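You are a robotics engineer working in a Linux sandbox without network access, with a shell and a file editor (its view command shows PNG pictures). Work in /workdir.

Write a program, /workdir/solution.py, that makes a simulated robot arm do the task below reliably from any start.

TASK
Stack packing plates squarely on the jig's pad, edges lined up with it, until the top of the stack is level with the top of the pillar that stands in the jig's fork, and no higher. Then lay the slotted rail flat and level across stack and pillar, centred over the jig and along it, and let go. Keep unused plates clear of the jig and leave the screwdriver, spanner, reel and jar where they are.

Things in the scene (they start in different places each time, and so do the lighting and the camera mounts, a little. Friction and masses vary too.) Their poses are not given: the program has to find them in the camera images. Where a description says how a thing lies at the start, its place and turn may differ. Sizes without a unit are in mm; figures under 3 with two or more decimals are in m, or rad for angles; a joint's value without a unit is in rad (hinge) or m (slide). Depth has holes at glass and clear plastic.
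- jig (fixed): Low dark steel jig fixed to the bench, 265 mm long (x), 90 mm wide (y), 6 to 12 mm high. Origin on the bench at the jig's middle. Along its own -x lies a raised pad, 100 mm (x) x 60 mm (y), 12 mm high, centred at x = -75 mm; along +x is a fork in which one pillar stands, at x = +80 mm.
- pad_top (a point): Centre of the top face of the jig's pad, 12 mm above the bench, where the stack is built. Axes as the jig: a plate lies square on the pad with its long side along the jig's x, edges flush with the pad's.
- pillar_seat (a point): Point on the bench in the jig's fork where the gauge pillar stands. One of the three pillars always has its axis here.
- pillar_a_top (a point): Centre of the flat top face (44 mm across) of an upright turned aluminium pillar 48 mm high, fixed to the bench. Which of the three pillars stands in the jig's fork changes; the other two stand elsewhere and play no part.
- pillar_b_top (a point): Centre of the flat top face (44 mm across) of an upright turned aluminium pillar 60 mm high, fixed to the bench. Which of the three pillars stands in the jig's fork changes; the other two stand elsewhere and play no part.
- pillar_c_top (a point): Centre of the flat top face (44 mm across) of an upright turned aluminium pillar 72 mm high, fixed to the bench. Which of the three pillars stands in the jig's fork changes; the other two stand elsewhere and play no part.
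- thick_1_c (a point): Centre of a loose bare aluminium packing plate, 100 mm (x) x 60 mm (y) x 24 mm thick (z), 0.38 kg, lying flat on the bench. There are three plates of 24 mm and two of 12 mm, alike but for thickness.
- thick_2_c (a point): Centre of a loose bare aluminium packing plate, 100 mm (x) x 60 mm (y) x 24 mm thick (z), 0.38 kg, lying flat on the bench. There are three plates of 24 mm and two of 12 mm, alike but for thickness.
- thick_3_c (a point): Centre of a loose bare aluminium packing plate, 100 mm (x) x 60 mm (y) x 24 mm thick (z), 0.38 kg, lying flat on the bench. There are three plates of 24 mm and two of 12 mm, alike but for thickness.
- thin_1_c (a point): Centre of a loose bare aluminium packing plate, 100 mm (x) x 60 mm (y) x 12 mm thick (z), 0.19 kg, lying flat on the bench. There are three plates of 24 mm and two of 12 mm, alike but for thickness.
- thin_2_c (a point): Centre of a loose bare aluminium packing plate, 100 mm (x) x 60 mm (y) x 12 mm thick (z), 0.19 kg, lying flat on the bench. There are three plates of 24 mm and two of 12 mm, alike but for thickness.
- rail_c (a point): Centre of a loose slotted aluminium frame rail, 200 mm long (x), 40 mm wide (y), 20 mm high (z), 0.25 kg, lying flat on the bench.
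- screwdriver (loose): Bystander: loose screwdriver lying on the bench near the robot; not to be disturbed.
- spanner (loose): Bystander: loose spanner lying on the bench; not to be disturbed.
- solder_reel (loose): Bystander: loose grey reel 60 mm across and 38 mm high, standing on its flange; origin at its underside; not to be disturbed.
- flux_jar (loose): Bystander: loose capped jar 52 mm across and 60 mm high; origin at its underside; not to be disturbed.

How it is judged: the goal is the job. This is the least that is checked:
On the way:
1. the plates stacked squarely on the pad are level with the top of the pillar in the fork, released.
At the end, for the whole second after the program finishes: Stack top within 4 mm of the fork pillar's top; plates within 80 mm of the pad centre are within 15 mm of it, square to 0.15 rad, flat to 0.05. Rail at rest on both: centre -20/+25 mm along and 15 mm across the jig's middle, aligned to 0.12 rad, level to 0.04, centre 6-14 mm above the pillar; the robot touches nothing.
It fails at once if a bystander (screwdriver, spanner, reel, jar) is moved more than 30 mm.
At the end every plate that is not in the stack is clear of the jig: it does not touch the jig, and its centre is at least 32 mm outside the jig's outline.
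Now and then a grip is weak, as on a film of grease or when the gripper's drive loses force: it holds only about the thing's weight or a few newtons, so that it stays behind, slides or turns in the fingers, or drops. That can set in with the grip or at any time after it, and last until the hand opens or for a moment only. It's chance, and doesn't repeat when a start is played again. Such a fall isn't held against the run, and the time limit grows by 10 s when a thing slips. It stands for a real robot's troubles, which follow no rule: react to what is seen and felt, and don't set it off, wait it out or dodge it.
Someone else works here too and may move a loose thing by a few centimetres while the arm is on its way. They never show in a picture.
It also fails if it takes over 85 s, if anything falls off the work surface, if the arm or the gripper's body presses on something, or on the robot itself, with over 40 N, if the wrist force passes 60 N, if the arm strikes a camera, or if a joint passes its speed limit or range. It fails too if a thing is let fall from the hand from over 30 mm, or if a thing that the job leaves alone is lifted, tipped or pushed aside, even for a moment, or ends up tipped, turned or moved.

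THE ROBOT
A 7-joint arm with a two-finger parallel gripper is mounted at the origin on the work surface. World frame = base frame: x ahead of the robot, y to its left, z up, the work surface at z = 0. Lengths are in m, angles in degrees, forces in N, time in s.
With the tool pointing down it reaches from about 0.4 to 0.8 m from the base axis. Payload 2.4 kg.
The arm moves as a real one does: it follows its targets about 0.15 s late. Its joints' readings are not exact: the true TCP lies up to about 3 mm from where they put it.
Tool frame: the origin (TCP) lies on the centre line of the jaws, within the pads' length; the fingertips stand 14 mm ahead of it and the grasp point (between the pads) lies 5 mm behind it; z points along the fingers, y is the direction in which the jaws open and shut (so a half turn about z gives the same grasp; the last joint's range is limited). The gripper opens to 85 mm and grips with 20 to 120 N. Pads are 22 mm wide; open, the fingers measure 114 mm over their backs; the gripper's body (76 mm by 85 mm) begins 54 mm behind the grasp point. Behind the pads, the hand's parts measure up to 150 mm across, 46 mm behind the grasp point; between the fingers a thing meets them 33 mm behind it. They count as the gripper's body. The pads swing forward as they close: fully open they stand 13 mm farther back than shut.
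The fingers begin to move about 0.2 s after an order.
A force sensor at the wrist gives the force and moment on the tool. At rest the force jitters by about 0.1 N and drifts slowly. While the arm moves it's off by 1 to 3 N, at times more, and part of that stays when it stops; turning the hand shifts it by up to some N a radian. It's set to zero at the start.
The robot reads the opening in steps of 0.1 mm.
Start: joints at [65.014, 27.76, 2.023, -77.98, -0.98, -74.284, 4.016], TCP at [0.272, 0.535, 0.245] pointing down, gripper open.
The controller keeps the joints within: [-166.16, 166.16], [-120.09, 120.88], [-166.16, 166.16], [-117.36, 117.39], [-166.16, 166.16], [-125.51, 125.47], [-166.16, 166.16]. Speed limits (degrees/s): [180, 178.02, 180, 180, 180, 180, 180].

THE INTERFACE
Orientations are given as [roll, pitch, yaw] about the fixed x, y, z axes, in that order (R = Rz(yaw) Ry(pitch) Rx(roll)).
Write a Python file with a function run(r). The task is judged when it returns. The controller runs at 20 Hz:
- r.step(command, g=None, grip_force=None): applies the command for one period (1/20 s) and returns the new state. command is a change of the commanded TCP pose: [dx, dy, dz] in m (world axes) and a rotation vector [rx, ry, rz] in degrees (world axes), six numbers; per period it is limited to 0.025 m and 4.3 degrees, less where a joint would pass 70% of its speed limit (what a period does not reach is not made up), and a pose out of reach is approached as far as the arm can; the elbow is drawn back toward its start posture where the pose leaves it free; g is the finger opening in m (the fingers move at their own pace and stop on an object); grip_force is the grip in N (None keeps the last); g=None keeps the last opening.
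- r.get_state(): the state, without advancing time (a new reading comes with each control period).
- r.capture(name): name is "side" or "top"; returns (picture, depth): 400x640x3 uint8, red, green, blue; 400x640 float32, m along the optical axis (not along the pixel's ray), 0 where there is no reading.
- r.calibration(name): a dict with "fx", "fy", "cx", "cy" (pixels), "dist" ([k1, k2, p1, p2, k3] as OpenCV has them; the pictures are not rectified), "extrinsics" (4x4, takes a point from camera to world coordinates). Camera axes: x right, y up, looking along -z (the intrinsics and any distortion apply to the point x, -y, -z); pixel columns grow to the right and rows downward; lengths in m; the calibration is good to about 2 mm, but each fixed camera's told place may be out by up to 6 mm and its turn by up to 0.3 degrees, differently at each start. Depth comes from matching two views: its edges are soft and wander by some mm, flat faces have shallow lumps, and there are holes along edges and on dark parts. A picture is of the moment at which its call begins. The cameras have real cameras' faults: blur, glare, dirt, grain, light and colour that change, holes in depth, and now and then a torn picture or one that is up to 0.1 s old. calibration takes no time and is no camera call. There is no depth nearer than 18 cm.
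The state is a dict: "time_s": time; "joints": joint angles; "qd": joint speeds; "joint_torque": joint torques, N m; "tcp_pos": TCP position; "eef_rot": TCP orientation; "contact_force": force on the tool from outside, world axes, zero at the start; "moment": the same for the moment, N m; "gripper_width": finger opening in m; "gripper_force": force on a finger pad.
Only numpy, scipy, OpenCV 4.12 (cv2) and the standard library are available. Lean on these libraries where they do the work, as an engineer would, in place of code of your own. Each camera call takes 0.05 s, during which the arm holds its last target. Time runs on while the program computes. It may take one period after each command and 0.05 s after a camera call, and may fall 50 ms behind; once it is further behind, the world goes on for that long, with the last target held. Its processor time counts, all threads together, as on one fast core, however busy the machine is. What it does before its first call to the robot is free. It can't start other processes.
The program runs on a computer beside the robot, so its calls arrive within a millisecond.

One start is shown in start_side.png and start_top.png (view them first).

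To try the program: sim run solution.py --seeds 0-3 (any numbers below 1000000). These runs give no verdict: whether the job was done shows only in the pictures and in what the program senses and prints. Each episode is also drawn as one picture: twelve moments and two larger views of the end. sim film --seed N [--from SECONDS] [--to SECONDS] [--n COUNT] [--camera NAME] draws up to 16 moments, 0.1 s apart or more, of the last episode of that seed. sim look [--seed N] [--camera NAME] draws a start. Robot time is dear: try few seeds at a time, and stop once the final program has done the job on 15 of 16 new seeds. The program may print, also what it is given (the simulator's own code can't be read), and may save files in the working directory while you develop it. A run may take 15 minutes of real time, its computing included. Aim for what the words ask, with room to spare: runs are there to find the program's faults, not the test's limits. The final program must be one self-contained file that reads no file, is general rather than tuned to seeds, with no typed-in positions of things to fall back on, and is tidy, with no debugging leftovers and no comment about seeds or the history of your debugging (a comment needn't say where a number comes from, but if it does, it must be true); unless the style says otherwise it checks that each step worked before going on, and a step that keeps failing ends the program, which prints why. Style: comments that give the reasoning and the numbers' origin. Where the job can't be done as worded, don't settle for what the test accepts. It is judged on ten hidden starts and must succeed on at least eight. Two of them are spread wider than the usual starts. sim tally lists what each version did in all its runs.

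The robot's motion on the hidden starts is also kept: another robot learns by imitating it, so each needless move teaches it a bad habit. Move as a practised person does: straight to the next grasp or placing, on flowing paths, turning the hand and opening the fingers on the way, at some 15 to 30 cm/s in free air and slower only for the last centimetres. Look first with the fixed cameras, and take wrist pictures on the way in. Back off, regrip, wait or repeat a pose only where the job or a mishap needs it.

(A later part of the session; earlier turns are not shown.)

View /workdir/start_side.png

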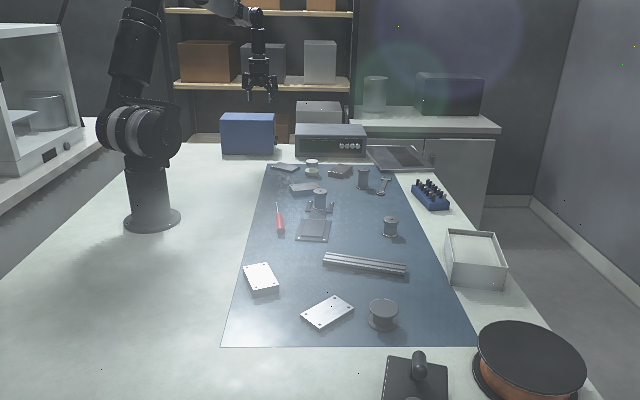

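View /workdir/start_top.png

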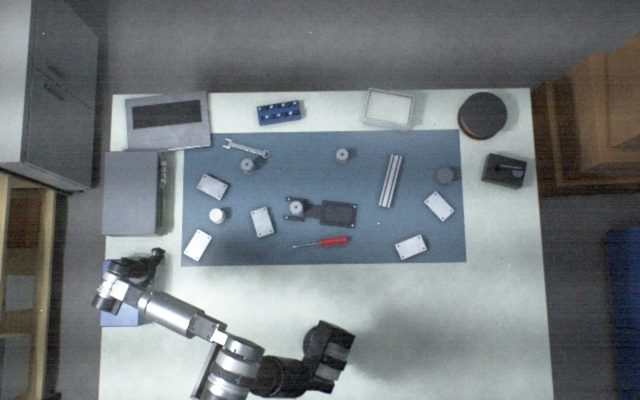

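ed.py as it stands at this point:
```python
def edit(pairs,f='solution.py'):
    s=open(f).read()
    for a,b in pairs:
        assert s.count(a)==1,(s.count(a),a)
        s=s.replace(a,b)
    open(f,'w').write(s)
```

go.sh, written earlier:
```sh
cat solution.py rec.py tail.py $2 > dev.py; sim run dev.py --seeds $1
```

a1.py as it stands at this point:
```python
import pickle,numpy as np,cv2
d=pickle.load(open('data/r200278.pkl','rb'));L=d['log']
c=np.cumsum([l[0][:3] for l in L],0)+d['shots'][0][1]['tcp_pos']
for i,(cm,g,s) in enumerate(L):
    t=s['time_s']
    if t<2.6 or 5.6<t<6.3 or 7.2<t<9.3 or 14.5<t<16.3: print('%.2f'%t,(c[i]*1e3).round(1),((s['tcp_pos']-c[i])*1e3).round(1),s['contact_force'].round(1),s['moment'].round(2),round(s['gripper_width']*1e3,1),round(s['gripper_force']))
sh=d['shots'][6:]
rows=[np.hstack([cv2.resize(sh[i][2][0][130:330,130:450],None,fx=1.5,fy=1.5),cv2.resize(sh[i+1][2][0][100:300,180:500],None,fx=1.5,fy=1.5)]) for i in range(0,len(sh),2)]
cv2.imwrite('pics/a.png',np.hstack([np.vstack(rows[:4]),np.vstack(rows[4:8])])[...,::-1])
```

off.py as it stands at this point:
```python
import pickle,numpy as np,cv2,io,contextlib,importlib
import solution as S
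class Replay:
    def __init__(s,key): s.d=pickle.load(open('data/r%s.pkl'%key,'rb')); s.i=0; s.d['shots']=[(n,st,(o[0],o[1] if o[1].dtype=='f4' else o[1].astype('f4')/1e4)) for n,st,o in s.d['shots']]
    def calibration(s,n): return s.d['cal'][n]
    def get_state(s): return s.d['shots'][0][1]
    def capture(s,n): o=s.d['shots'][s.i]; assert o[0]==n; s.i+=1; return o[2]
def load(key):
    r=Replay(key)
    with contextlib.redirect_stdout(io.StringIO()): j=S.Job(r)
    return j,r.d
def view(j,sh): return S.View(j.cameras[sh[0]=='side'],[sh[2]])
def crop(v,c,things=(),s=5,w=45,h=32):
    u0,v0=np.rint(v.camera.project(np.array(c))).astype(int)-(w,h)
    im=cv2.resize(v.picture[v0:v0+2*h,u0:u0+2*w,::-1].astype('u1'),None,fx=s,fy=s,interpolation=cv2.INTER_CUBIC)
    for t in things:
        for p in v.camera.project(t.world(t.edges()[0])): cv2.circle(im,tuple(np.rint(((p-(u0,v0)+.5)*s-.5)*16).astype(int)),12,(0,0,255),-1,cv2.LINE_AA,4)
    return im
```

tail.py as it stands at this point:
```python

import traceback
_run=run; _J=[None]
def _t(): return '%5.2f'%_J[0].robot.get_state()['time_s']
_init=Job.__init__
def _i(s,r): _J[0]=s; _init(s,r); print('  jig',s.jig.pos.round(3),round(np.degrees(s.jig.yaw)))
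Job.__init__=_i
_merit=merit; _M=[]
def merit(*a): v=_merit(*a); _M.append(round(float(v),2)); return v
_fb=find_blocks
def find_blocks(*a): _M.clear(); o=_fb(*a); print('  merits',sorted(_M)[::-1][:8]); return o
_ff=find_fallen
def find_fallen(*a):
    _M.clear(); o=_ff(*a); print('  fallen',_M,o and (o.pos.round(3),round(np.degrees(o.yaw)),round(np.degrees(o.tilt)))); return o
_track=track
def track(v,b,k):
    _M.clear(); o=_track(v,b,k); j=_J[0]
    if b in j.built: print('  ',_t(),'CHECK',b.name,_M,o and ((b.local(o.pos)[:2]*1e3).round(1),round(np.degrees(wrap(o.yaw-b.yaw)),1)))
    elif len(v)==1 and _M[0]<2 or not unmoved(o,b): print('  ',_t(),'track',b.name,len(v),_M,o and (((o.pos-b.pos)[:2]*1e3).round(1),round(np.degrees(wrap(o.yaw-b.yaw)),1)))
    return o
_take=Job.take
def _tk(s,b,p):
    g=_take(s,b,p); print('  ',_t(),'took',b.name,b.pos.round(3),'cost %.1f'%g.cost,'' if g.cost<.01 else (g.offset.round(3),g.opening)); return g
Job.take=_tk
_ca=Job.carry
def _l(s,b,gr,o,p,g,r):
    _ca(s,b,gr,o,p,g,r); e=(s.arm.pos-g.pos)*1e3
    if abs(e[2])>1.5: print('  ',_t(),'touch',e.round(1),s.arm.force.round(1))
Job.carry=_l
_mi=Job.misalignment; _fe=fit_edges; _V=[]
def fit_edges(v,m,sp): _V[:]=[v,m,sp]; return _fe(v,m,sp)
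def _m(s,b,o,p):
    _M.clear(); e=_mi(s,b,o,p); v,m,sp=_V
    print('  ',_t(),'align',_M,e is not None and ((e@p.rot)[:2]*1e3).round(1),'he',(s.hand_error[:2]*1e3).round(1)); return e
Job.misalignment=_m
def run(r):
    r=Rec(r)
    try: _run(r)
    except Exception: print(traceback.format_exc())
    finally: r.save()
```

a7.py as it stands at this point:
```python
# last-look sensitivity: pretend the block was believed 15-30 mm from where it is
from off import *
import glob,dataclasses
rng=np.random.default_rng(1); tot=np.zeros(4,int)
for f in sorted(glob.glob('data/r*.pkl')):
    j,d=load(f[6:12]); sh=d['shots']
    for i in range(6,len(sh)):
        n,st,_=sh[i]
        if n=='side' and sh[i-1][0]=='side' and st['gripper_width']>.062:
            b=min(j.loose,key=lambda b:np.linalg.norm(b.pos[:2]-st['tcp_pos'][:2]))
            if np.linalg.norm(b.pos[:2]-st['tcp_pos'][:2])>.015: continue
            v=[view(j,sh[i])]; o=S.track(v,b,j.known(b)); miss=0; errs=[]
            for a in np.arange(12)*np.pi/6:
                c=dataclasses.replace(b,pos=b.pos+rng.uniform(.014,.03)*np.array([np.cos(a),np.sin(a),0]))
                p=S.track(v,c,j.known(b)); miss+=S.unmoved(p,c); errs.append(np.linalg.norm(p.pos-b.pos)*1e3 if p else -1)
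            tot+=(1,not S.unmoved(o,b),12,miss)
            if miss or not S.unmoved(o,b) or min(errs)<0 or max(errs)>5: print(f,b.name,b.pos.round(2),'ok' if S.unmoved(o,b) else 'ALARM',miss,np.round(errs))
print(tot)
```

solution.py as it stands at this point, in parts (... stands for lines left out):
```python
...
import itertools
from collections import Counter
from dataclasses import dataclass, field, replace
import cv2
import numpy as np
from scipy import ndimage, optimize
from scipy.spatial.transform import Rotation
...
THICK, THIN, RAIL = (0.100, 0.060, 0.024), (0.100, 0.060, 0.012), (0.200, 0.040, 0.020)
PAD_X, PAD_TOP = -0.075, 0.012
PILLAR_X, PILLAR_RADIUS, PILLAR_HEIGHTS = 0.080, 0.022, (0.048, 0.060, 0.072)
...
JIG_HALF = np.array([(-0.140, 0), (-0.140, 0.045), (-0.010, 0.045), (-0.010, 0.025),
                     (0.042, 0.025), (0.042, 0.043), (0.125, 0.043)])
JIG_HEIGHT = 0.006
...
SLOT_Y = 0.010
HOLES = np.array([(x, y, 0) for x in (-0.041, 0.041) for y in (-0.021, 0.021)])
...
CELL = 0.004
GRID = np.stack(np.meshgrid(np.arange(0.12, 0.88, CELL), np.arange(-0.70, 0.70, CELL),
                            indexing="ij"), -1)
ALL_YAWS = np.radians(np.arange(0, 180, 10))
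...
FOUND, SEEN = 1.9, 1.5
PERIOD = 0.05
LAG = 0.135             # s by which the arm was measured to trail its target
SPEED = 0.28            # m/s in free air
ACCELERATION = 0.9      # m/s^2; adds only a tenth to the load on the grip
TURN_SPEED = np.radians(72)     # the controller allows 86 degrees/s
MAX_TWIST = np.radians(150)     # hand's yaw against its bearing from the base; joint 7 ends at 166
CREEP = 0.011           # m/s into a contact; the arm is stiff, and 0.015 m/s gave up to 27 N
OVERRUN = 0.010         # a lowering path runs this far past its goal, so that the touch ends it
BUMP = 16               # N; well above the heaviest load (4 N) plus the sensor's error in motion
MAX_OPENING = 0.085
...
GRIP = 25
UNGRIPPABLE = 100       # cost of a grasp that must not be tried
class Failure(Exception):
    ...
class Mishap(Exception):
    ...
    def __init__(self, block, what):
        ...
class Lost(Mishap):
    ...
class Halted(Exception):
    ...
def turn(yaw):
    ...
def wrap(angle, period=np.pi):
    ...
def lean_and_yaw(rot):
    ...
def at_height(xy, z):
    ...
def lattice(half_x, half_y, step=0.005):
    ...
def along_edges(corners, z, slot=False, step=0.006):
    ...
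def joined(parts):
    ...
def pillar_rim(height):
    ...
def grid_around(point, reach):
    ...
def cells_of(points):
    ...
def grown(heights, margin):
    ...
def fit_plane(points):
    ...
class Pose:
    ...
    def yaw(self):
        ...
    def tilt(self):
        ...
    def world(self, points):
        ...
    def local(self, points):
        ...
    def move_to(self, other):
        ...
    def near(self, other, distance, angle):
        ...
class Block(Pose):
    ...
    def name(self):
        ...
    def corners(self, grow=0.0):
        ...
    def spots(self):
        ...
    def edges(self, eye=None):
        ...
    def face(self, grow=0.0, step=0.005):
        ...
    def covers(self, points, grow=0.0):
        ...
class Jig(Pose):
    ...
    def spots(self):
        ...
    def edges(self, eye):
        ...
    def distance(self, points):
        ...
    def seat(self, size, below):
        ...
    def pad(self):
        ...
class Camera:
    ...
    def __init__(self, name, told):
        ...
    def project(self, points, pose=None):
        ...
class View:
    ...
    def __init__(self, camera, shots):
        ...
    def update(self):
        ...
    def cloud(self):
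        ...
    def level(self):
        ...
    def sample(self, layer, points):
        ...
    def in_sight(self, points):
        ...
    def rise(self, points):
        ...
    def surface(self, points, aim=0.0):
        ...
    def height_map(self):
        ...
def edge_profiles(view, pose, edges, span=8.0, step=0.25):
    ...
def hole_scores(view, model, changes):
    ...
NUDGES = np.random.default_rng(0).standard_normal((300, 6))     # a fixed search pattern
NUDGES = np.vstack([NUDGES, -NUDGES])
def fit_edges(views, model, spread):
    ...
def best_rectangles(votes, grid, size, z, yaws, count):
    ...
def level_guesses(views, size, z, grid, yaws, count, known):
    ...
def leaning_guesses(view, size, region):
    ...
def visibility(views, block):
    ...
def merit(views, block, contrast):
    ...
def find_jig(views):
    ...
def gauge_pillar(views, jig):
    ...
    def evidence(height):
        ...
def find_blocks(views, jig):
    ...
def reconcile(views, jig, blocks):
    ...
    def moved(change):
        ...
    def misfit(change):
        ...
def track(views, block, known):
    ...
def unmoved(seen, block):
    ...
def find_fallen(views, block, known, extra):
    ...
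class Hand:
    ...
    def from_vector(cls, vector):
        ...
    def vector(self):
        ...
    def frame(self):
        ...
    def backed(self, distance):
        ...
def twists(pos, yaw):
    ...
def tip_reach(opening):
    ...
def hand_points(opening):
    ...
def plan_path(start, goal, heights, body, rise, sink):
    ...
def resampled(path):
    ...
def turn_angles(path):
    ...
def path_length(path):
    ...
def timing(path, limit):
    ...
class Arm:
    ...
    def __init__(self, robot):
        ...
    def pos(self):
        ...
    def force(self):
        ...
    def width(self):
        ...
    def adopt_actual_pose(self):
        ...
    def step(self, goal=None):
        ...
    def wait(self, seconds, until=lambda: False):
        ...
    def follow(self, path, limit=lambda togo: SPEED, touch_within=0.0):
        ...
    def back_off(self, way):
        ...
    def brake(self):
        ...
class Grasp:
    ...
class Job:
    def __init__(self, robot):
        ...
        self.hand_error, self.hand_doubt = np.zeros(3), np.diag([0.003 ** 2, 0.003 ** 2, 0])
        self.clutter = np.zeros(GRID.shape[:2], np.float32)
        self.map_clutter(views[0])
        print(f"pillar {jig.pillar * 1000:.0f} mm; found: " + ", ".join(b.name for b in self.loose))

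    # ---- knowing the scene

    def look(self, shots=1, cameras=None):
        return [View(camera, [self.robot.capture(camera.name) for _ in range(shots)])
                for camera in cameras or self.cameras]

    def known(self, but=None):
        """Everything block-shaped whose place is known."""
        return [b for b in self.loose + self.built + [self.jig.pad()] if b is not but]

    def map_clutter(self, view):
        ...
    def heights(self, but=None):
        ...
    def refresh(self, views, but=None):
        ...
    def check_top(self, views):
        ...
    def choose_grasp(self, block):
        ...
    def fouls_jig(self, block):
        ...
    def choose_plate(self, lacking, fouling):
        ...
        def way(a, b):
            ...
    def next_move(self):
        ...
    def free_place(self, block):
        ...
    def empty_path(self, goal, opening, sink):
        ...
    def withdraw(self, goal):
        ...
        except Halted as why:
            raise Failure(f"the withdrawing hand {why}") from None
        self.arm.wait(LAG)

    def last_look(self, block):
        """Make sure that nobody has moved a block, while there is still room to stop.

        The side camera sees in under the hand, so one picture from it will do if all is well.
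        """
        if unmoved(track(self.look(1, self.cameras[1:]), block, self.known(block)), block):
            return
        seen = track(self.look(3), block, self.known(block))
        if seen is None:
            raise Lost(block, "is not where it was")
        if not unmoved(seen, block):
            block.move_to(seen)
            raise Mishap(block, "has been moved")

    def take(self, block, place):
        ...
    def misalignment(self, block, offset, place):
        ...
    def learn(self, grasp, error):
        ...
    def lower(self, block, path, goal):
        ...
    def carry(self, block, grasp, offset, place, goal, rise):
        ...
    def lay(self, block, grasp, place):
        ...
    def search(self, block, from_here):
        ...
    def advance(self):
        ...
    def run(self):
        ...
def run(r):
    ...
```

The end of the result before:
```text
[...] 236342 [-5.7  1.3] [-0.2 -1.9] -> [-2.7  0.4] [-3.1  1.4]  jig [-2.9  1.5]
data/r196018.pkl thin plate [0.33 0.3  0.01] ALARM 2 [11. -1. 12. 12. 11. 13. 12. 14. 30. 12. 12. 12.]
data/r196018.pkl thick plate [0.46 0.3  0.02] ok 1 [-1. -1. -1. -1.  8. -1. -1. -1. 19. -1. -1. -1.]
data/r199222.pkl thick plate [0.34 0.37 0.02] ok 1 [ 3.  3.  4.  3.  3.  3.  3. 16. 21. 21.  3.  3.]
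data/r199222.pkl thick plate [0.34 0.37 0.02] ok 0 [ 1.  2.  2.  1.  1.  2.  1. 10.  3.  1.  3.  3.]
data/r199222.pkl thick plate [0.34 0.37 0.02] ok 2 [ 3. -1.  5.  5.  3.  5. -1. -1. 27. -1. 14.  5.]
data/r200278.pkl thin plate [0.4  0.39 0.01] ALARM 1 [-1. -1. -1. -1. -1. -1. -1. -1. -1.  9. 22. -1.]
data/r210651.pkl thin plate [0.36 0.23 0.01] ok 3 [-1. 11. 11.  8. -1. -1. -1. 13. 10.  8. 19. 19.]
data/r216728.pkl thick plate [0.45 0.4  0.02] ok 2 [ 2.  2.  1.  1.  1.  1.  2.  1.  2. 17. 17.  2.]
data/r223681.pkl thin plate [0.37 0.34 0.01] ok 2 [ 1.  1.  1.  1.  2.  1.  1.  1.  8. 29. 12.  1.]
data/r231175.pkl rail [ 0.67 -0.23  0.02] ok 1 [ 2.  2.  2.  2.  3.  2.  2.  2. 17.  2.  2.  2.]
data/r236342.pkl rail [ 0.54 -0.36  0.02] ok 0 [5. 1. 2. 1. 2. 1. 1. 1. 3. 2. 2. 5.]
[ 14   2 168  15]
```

```bash
cd /workdir; sed -i 's/t.edges()\[0\]/t.edges(v.camera.pose.pos)[0]/' off.py; cat > a8.py <<'E'
from off import *
rows=[]
for k in('210651','209175','236342','209588'):
    j,d=load(k); vs=[S.View(c,[s[2] for s in d['shots'][3*i:3*i+3]]) for i,c in enumerate(j.cameras)]
    t=S.fit_edges(vs[:1],j.jig,(.002,.003,.01))[0]
    print([[((S.fit_edges([v],j.jig,sp)[0].pos-t.pos)[:2]*1e3).round(1) for v in vs] for sp in((.002,.003,.01),(.004,.006,.02))])
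    rows.append(np.hstack([cv2.convertScaleAbs(crop(v,t.pos+(0,0,.02),[t],s=9,w=48,h=27),alpha=1.4) for v in vs]))
cv2.imwrite('pics/a.png',np.vstack(rows))
E
python3 a8.py
```

View /workdir/pics/a.png

```text
[[array([0., 0.]), array([0.4, 1.2])], [array([-0. , -0.1]), array([-1. ,  1.7])]]
[[array([0., 0.]), array([0.5, 0.5])], [array([-0. , -0.1]), array([0.5, 0.4])]]
[[array([0., 0.]), array([-1.6, -0.5])], [array([0.1, 0. ]), array([-1.7, -0.5])]]
[[array([0., 0.]), array([ 0.3, -0.1])], [array([-0.1, -0.1]), array([0.3, 0. ])]]
```

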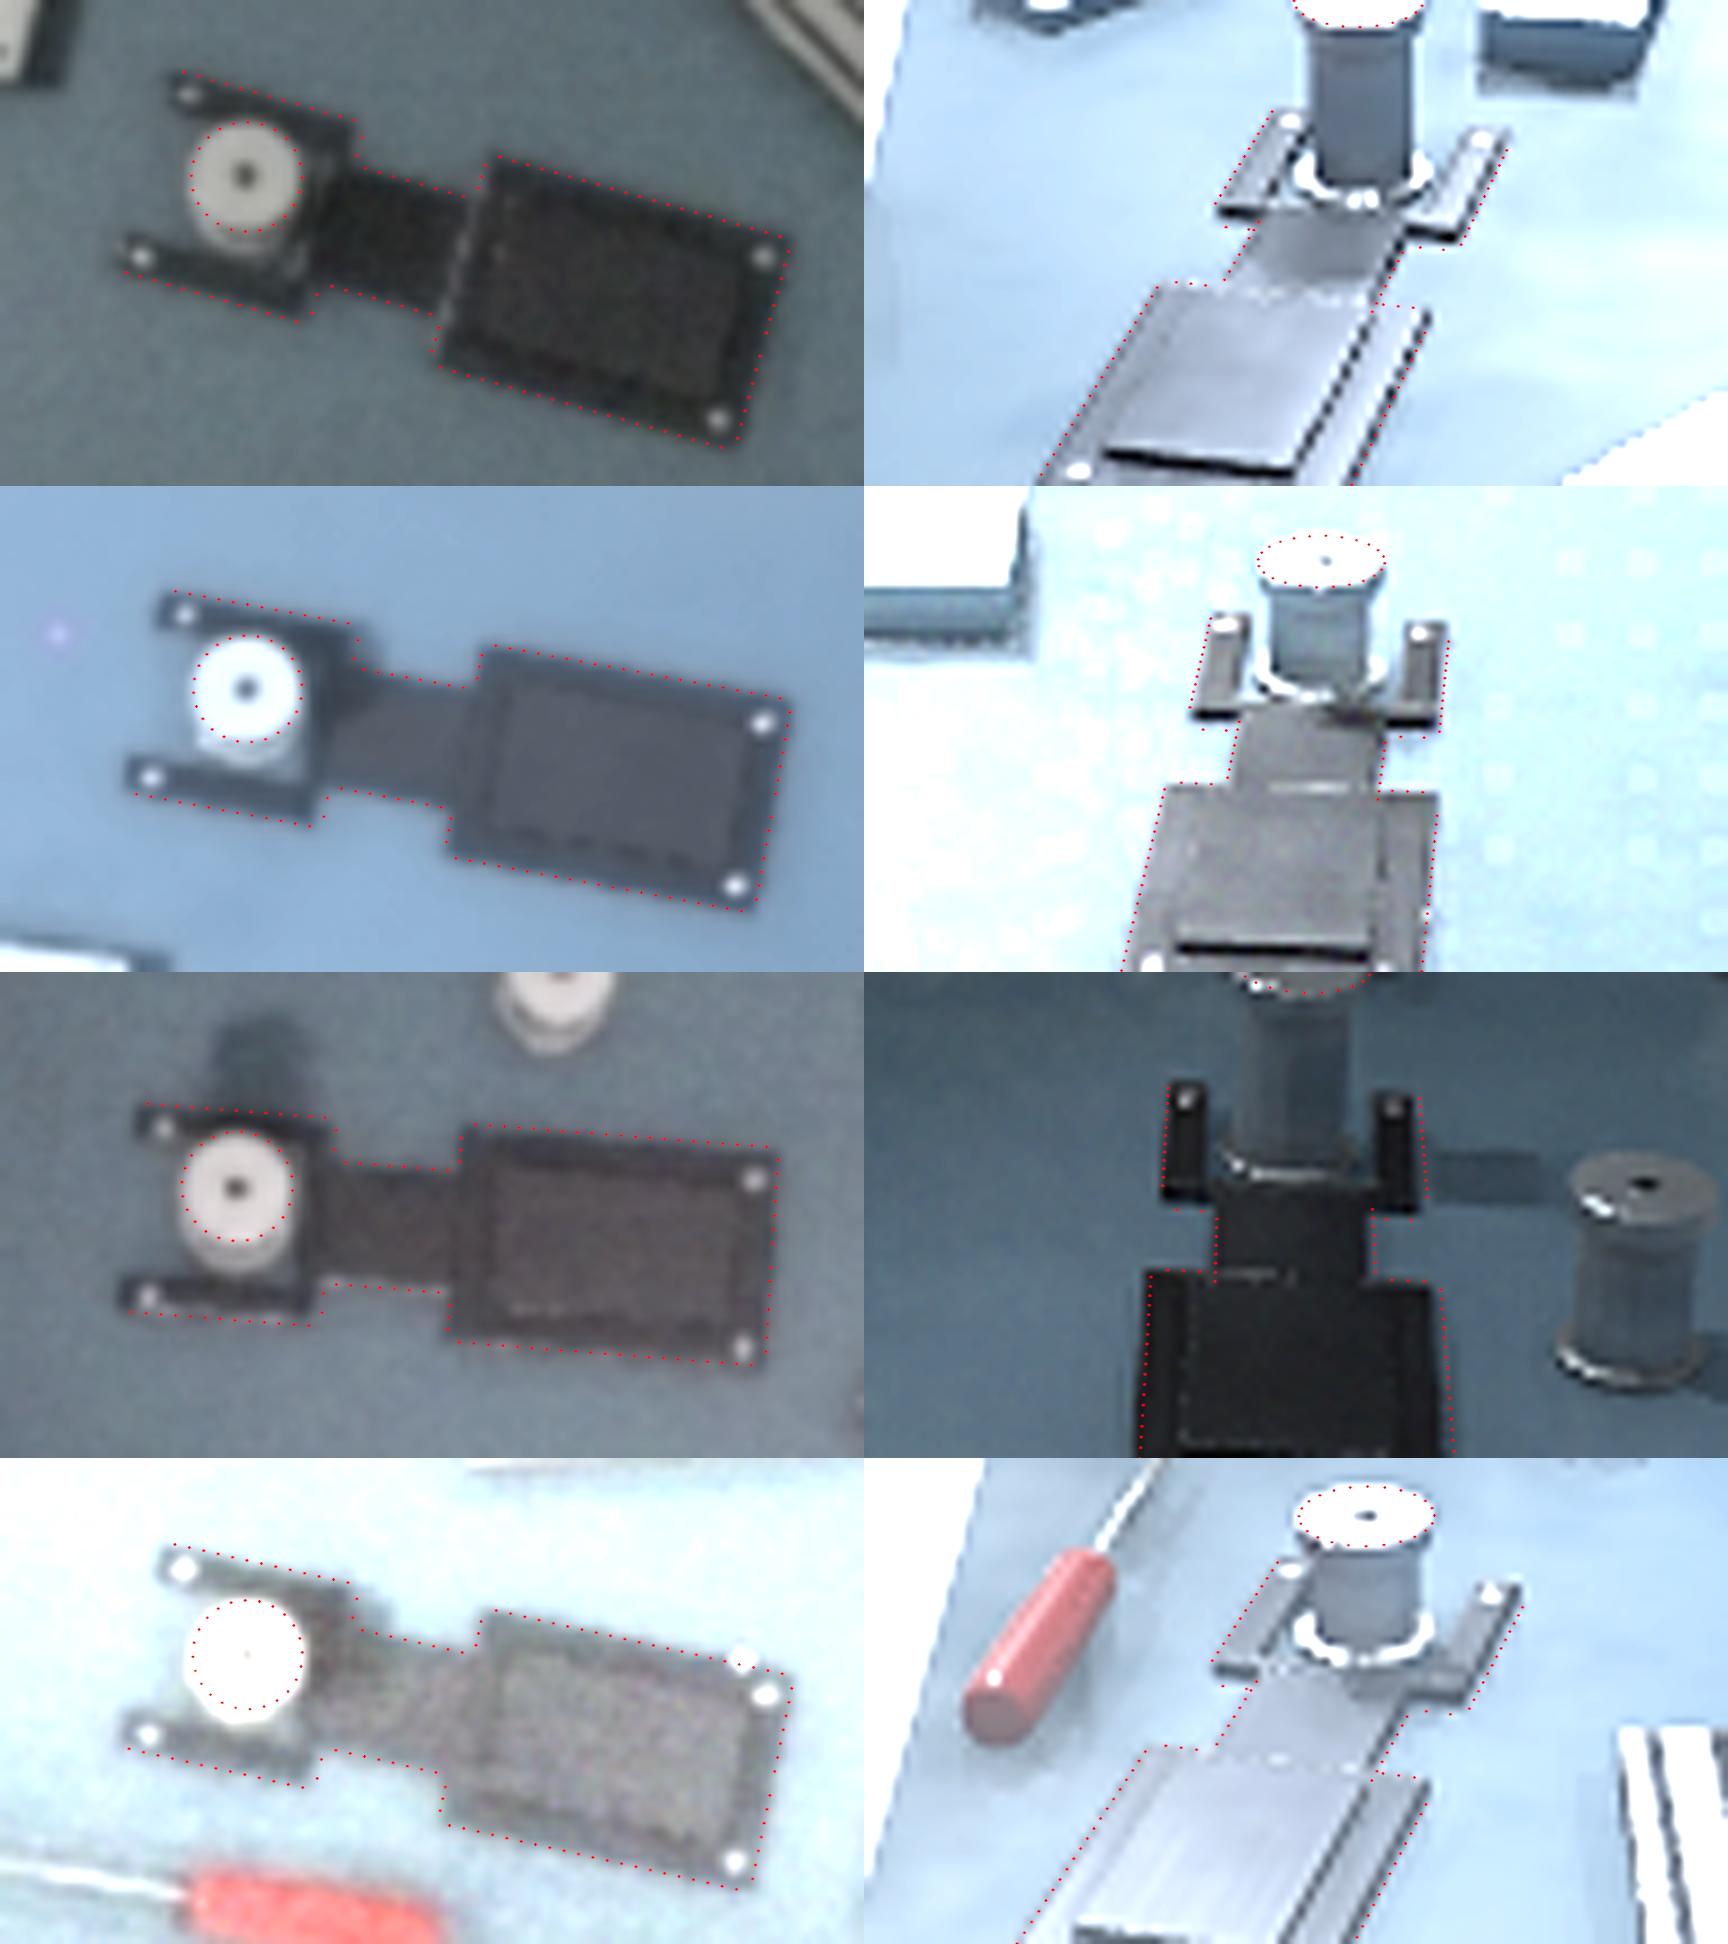

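```bash
cd /workdir; cat > e4.py <<'E'
from ed import edit
edit([
('''        The side camera sees in under the hand, so one picture from it will do if all is well.
        """
        if unmoved(track(self.look(1, self.cameras[1:]), block, self.known(block)), block):''',
'''        The side camera sees in under the hand, but judges distance poorly at the far end of
        the bench; there the top camera sees past the arm. Doubt gets a longer look.
        """
        if unmoved(track(self.look(), block, self.known(block)), block):'''),
('''    def look(self, shots=1, cameras=None):
        return [View(camera, [self.robot.capture(camera.name) for _ in range(shots)])
                for camera in cameras or self.cameras]''','''    def look(self, shots=1):
        """[top view, side view]; each shot holds the arm's target for 0.05 s."""
        return [View(camera, [self.robot.capture(camera.name) for _ in range(shots)])
                for camera in self.cameras]'''),
])
edit([("len(v)==1 and _M[0]<2","_M[0]<2.1")],'tail.py')
edit([("if n=='side' and sh[i-1][0]=='side' and st['gripper_width']>.062:","if n=='side' and sh[i-1][0]=='top' and sh[i-2][0]=='side' and st['gripper_width']>.062 and .04<st['tcp_pos'][2]<.085:"),("v=[view(j,sh[i])]","v=[view(j,sh[i-1]),view(j,sh[i])]")],'a7.py')
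E
python3 e4.py; mkdir -p old; mv data/r* old/; sh go.sh 10-17 | grep -v drawn; python3 a7.py
```

```text
seed 10: ran (23.06 s, 0.91 s of it while the program computed)
  peaks (forces smoothed over 0.04 s; joint_speed as a share of its limit): {'wrist_N': 18.17, 'joint_speed': 0.47}
  printed:
      merits [2.96, 2.9, 2.87, 2.7, 2.66, 2.58, 1.88, 1.65]
    pillar 72 mm; found: thick plate, rail, thick plate, thick plate, thin plate, thin plate
      jig [ 0.523 -0.037  0.   ] 77
        2.40 track thin plate 2 [2.06, 1.73] (array([0.5, 1. ]), np.float64(-0.1))
        3.10 took thin plate [0.307 0.343 0.012] cost 0.0 
        5.75 align [2.25] [ 2.7 -0.6] he [0. 0.]
        8.15 CHECK thin plate [2.74, 2.75] (array([-0.7, -0.2]), np.float64(-0.0))
        8.26 track thin plate 2 [1.98, 1.64] (array([0.8, 0.5]), np.float64(-0.0))
        8.41 took thick plate [ 0.409 -0.252  0.024] cost 1.1 (array([0.   , 0.   , 0.003]), 0.08499999999999999)
        9.96 align [2.19] [ 1.2 -0.3] he [0.9 0.9]
       13.11 CHECK thick plate [2.5, 2.49] (array([ 0.3, -0.3]), np.float64(-0.2))
       13.38 took thick plate [ 0.464 -0.474  0.024] cost 0.0 
       15.47 align [2.05] [ 1.1 -0. ] he [1.  1.2]
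       18.07 CHECK thick plate [2.95, 2.97] (array([ 0.2, -0.7]), np.float64(0.4))
       18.07 track thin plate 2 [2.07, 1.55] (array([0.9, 0.5]), np.float64(-0.0))
       18.32 took rail [ 0.656 -0.219  0.02 ] cost 0.0 
       19.98 align [2.5] [ 1.6 -0.1] he [1.1 1.5]
       21.62 CHECK rail [2.85, 2.84] (array([2.4, 0.5]), np.float64(0.3))
    done: the stack is level with the pillar and the rail lies across both
    key 236029
seed 11: ran (19.6 s, 0.8 s of it while the program computed)
  peaks (forces smoothed over 0.04 s; joint_speed as a share of its limit): {'wrist_N': 11.93, 'joint_speed': 0.52}
  printed:
      merits [2.75, 2.67, 2.66, 2.61, 2.52, 2.47, 1.89, 1.41]
    pillar 60 mm; found: thick plate, thin plate, rail, thin plate, thick plate, thick plate
      jig [0.5   0.001 0.   ] 73
        3.19 took thick plate [0.379 0.336 0.024] cost 0.0 
        5.49 align [2.26] [4.3 2.6] he [0. 0.]
        5.59 align [2.5] [3.  2.7] he [0. 0.]
        8.74 CHECK thick plate [2.64, 2.64] (array([0.4, 0.1]), np.float64(0.3))
        8.74 track thin plate 2 [1.97, 1.82] (array([-0.3, -1.2]), np.float64(0.1))
        8.99 took thick plate [0.554 0.225 0.024] cost 0.0 
       10.99 align [1.91] [11.5  1.4] he [-2.3  0.7]
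       11.09 align [2.29] [4.  0.5] he [-2.3  0.7]
       14.19 CHECK thick plate [2.62, 2.63] (array([0.2, 0.2]), np.float64(0.0))
       14.44 took rail [ 0.519 -0.353  0.02 ] cost 0.4 (array([0., 0., 0.]), 0.065)
       16.49 align [2.52] [-4.8  1.4] he [-2.1  2.6]
       16.59 align [2.54] [0.6 1. ] he [-2.1  2.6]
       18.19 CHECK rail [2.82, 2.82] (array([0.4, 1.7]), np.float64(0.0))
       18.19 track thin plate 2 [2.07, 1.88] (array([-0.2,  0.7]), np.float64(0.3))
    done: the stack is level with the pillar and the rail lies across both
    key 206184
seed 12: ran (26.57 s, 1.07 s of it while the program computed)
  peaks (forces smoothed over 0.04 s; joint_speed as a share of its limit): {'wrist_N': 16.71, 'joint_speed': 0.5}
  printed:
      merits [2.87, 2.81, 2.69, 2.48, 2.47, 2.45, 1.87, 1.54]
    pillar 72 mm; found: thin plate, thin plate, rail, thick plate, thick plate, thick plate
      jig [0.51  0.087 0.   ] 100
        3.21 took thick plate [0.326 0.328 0.024] cost 0.0 
    3.7 s: the thick plate slipped out of the fingers
      fallen [2.38, 1.48] (array([0.325, 0.327, 0.024]), 6, 0)
        5.78 took thick plate [0.325 0.327 0.024] cost 0.0 
        8.03 align [2.33] [-2.9  5. ] he [0. 0.]
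        8.13 align [2.33] [-2.5  6.2] he [0. 0.]
       10.93 CHECK thick plate [2.69, 2.69] (array([ 0.9, -1.3]), np.float64(-0.8))
       11.18 took thick plate [0.642 0.186 0.024] cost 0.0 
       12.83 align [2.21] [-0.1 -1. ] he [-5.6  0.5]
       16.13 CHECK thick plate [2.71, 2.71] (array([-0.9, -0.5]), np.float64(0.5))
       16.41 took thin plate [ 0.272 -0.346  0.012] cost 0.0 
       18.76 align [2.3] [ 1.1 -0.2] he [-5.1  0.4]
       21.61 CHECK thin plate [2.74, 2.74] (array([ 0.7, -0.2]), np.float64(0.2))
       21.86 took rail [ 0.535 -0.184  0.02 ] cost 0.0 
       23.81 align [2.15] [-2.8  2.1] he [-5.1  0.6]
       23.91 align [1.88] [-6.7  3.2] he [-5.1  0.6]
       23.96 touch [0.3 0.5 6.3] [-2.2  2.2 16.1]
       25.11 CHECK rail [2.73, 2.72] (array([4.7, 0.3]), np.float64(0.5))
    done: the stack is level with the pillar and the rail lies across both
    key 218810
seed 13: ran (19.02 s, 0.92 s of it while the program computed)
  peaks (forces smoothed over 0.04 s; joint_speed as a share of its limit): {'wrist_N': 17.96, 'joint_speed': 0.45}; upsets: ['thick_1 was moved 32 mm at 1.6 s']
  printed:
      merits [2.77, 2.65, 2.6, 2.4, 2.38, 2.29, 1.62, 1.56]
    pillar 48 mm; found: thin plate, rail, thick plate, thin plate, thick plate, thick plate
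      jig [0.503 0.099 0.   ] 82
        2.27 track thin plate 2 [2.06, 2.06] (array([ 0. , -0.6]), np.float64(0.0))
        2.92 took thin plate [0.407 0.475 0.012] cost 0.0 
        5.37 align [2.58] [8.8 1. ] he [0. 0.]
        5.47 align [2.31] [6.9 1.7] he [0. 0.]
        8.22 CHECK thin plate [2.45, 2.44] (array([-0.9, -0.7]), np.float64(0.0))
        8.32 track thick plate 2 [0.33, 2.45] (array([-17.1, -27.4]), np.float64(-0.1))
        8.47 took thick plate [0.389 0.2   0.024] cost 0.0 
       10.03 align [2.25] [2.  0.4] he [-1.4  2.8]
       13.68 CHECK thick plate [2.65, 2.65] (array([ 1. , -1.3]), np.float64(0.0))
       13.93 took rail [ 0.499 -0.269  0.02 ] cost 0.0 
       16.03 align [2.51] [ 1.9 -0.3] he [-1.6  2.9]
       17.58 CHECK rail [2.74, 2.72] (array([-1.7, -0.8]), np.float64(-0.0))
    done: the stack is level with the pillar and the rail lies across both
    key 233509
seed 14: ran (24.29 s, 0.84 s of it while the program computed)
  peaks (forces smoothed over 0.04 s; joint_speed as a share of its limit): {'wrist_N': 18.57, 'joint_speed': 0.37}
  printed:
      merits [2.74, 2.64, 2.54, 2.49, 2.46, 2.09, 1.7, 1.52]
    pillar 72 mm; found: thin plate, rail, thick plate, thick plate, thin plate, thick plate
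      jig [0.552 0.045 0.   ] 74
        3.18 took thick plate [0.33  0.332 0.024] cost 0.0 
        5.53 align [2.26] [0.2 4.1] he [0. 0.]
        5.63 align [2.34] [-1.   2.8] he [0. 0.]
        8.18 track thin plate 2 [2.03, 1.93] (array([-0.1, -1.5]), np.float64(0.3))
        8.63 CHECK thick plate [2.36, 2.36] (array([0.5, 1.1]), np.float64(0.0))
        8.73 track thick plate 2 [2.08, 2.15] (array([-0.3,  1.1]), np.float64(-0.3))
        8.88 took thin plate [0.64  0.222 0.012] cost 0.0 
       10.78 align [2.36] [-1.1  1.6] he [-2.3  0.8]
       13.78 CHECK thin plate [2.5, 2.5] (array([-2.5,  1.6]), np.float64(-0.2))
       14.06 took thick plate [ 0.379 -0.336  0.024] cost 0.0 
       16.06 align [2.44] [ 0.5 -0.1] he [-3.1  1. ]
       18.91 CHECK thick plate [2.43, 2.41] (array([0.4, 1.5]), np.float64(0.2))
       19.16 took rail [ 0.48  -0.289  0.02 ] cost 0.0 
       21.26 align [2.52] [-2.3  0.9] he [-3.1  1. ]
       22.91 CHECK rail [2.72, 2.7] (array([-0.4, -0.5]), np.float64(-0.2))
    done: the stack is level with the pillar and the rail lies across both
    key 230377
seed 15: ran (18.78 s, 0.83 s of it while the program computed)
  peaks (forces smoothed over 0.04 s; joint_speed as a share of its limit): {'wrist_N': 12.18, 'joint_speed': 0.27}
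  printed:
      merits [2.89, 2.82, 2.78, 2.74, 2.73, 2.66, 1.95, 1.93]
    pillar 60 mm; found: rail, thick plate, thick plate, thin plate, thin plate, thick plate
      jig [0.568 0.013 0.   ] 73
        3.19 took thick plate [0.345 0.303 0.024] cost 0.0 
        5.49 align [2.19] [ 2.2 -0.8] he [0. 0.]
        8.44 CHECK thick plate [2.6, 2.6] (array([ 0.6, -0.5]), np.float64(-0.1))
        8.69 took thick plate [0.472 0.23  0.024] cost 0.0 
       10.59 align [1.93] [ 1.8 -0.7] he [ 0.7 -0.2]
       13.49 CHECK thick plate [2.36, 2.36] (array([ 0.7, -0.1]), np.float64(0.1))
       13.75 took rail [ 0.597 -0.337  0.02 ] cost 0.0 
       15.85 align [2.47] [1.  0.5] he [1.1 0.1]
       17.35 CHECK rail [2.64, 2.64] (array([0.8, 0.2]), np.float64(-0.1))
    done: the stack is level with the pillar and the rail lies across both
    key 206641
seed 16: ran (20.37 s, 1.07 s of it while the program computed)
  peaks (forces smoothed over 0.04 s; joint_speed as a share of its limit): {'wrist_N': 12.85, 'joint_speed': 0.38}; upsets: ['thick_1 was moved 20 mm at 1.6 s']
  printed:
      merits [2.77, 2.72, 2.66, 2.6, 2.55, 2.54, 2.04, 1.63]
    pillar 48 mm; found: rail, thin plate, thick plate, thin plate, thick plate, thick plate
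      jig [ 0.523 -0.111  0.   ] 85
        3.72 took thin plate [0.507 0.169 0.012] cost 0.0 
        5.82 align [2.36] [5.2 3.6] he [0. 0.]
        5.92 align [2.24] [3.8 3.1] he [0. 0.]
        8.42 CHECK thin plate [2.57, 2.59] (array([-1.9,  0.1]), np.float64(-0.1))
        8.48 track thick plate 2 [1.74, 2.4] (array([19.9, -2.7]), np.float64(0.1))
        8.68 took thick plate [ 0.367 -0.22   0.024] cost 0.0 
        9.98 align [2.19] [3.9 3.2] he [-2.8  0.8]
       10.08 align [2.2] [1.3 2.8] he [-2.8  0.8]
       12.78 CHECK thick plate [2.52, 2.53] (array([-0.9, -1.8]), np.float64(0.1))
       13.05 took rail [ 0.628 -0.343  0.02 ] cost 0.0 
    13.6 s: the rail slipped out of the fingers
      fallen [2.9, 1.65, 2.86] (array([ 0.628, -0.343,  0.02 ]), 55, 0)
       15.39 CHECK thick plate [2.61, 2.64] (array([-0.9, -1.8]), np.float64(0.2))
       15.66 took rail [ 0.628 -0.343  0.02 ] cost 0.0 
       17.41 align [2.48] [-1.7 -1.1] he [-4.1  0.6]
       18.96 CHECK rail [2.72, 2.73] (array([0.9, 0.1]), np.float64(-0.0))
    done: the stack is level with the pillar and the rail lies across both
    key 210132
seed 17: ran (28.62 s, 1.07 s of it while the program computed)
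  peaks (forces smoothed over 0.04 s; joint_speed as a share of its limit): {'wrist_N': 16.19, 'joint_speed': 0.4}
  printed:
      merits [2.62, 2.58, 2.47, 2.37, 2.36, 2.18, 1.85, 1.39]
    pillar 72 mm; found: thin plate, thin plate, rail, thick plate, thick plate, thick plate
      jig [0.514 0.007 0.   ] 89
        3.12 took thick plate [0.346 0.351 0.024] cost 0.0 
    3.6 s: the thick plate slipped out of the fingers
      fallen [2.12, 1.49] (array([0.346, 0.35 , 0.024]), -7, 0)
        5.72 took thick plate [0.346 0.35  0.024] cost 0.0 
        8.22 align [2.55] [-2.8  4.8] he [0. 0.]
        8.32 align [2.56] [-3.8  4.7] he [0. 0.]
       11.42 CHECK thick plate [2.78, 2.78] (array([ 0.1, -0.4]), np.float64(-2.3))
       11.71 took thick plate [0.64  0.17  0.024] cost 0.0 
    12.2 s: the thick plate slipped out of the fingers
      fallen [2.54, 1.14] (array([0.637, 0.169, 0.024]), 117, 0)
       13.99 CHECK thick plate [2.72, 2.72] (array([ 0.2, -0.4]), np.float64(-2.3))
       14.28 took thick plate [0.637 0.169 0.024] cost 0.0 
       16.12 align [2.51] [0.  0.1] he [-4.2  0.3]
       18.48 CHECK thick plate [2.57, 2.57] (array([-0.3, -0.2]), np.float64(-0.1))
       18.73 took thin plate [ 0.379 -0.168  0.012] cost 0.0 
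       20.18 align [2.65] [1.9 0.1] he [-4.2  0.3]
       23.13 CHECK thin plate [2.51, 2.51] (array([ 1.1, -0.2]), np.float64(-0.0))
       23.38 took rail [ 0.6   -0.373  0.02 ] cost 0.0 
       25.58 align [1.71] [ 4.2 -1.4] he [-4.2  0.5]
       25.68 align [2.48] [2.3 0.3] he [-4.2  0.5]
       27.23 CHECK rail [2.83, 2.84] (array([2.2, 0.2]), np.float64(0.1))
    done: the stack is level with the pillar and the rail lies across both
    key 237234
8 run
data/r206184.pkl thick plate [0.55 0.23 0.02] ok 0 [-1.  2.  5.  2.  2.  2.  5.  1.  2.  2.  1.  1.]
data/r206641.pkl thick plate [0.47 0.23 0.02] ok 0 [0. 7. 7. 1. 1. 6. 0. 0. 1. 0. 1. 6.]
data/r218810.pkl thick plate [0.33 0.33 0.02] ok 1 [ 1.  1.  8.  1.  1.  1.  0.  0. 15. 14.  1.  0.]
data/r218810.pkl thick plate [0.33 0.33 0.02] ok 1 [ 1.  2.  2.  2.  1.  1.  1.  2. 14. 16. 16.  2.]
data/r230377.pkl thin plate [0.64 0.22 0.01] ok 1 [12. -1. 12. -1. -1. 13. -1. 12. 13. -1. 12. 13.]
data/r236029.pkl thin plate [0.31 0.34 0.01] ok 0 [-1 -1 -1 -1 -1 -1 -1 -1 -1 -1 -1 -1]
data/r237234.pkl thick plate [0.35 0.35 0.02] ok 1 [ 8.  0.  0.  1.  0.  8.  0.  7. 15.  1.  3.  0.]
[ 28   0 336   4]
```

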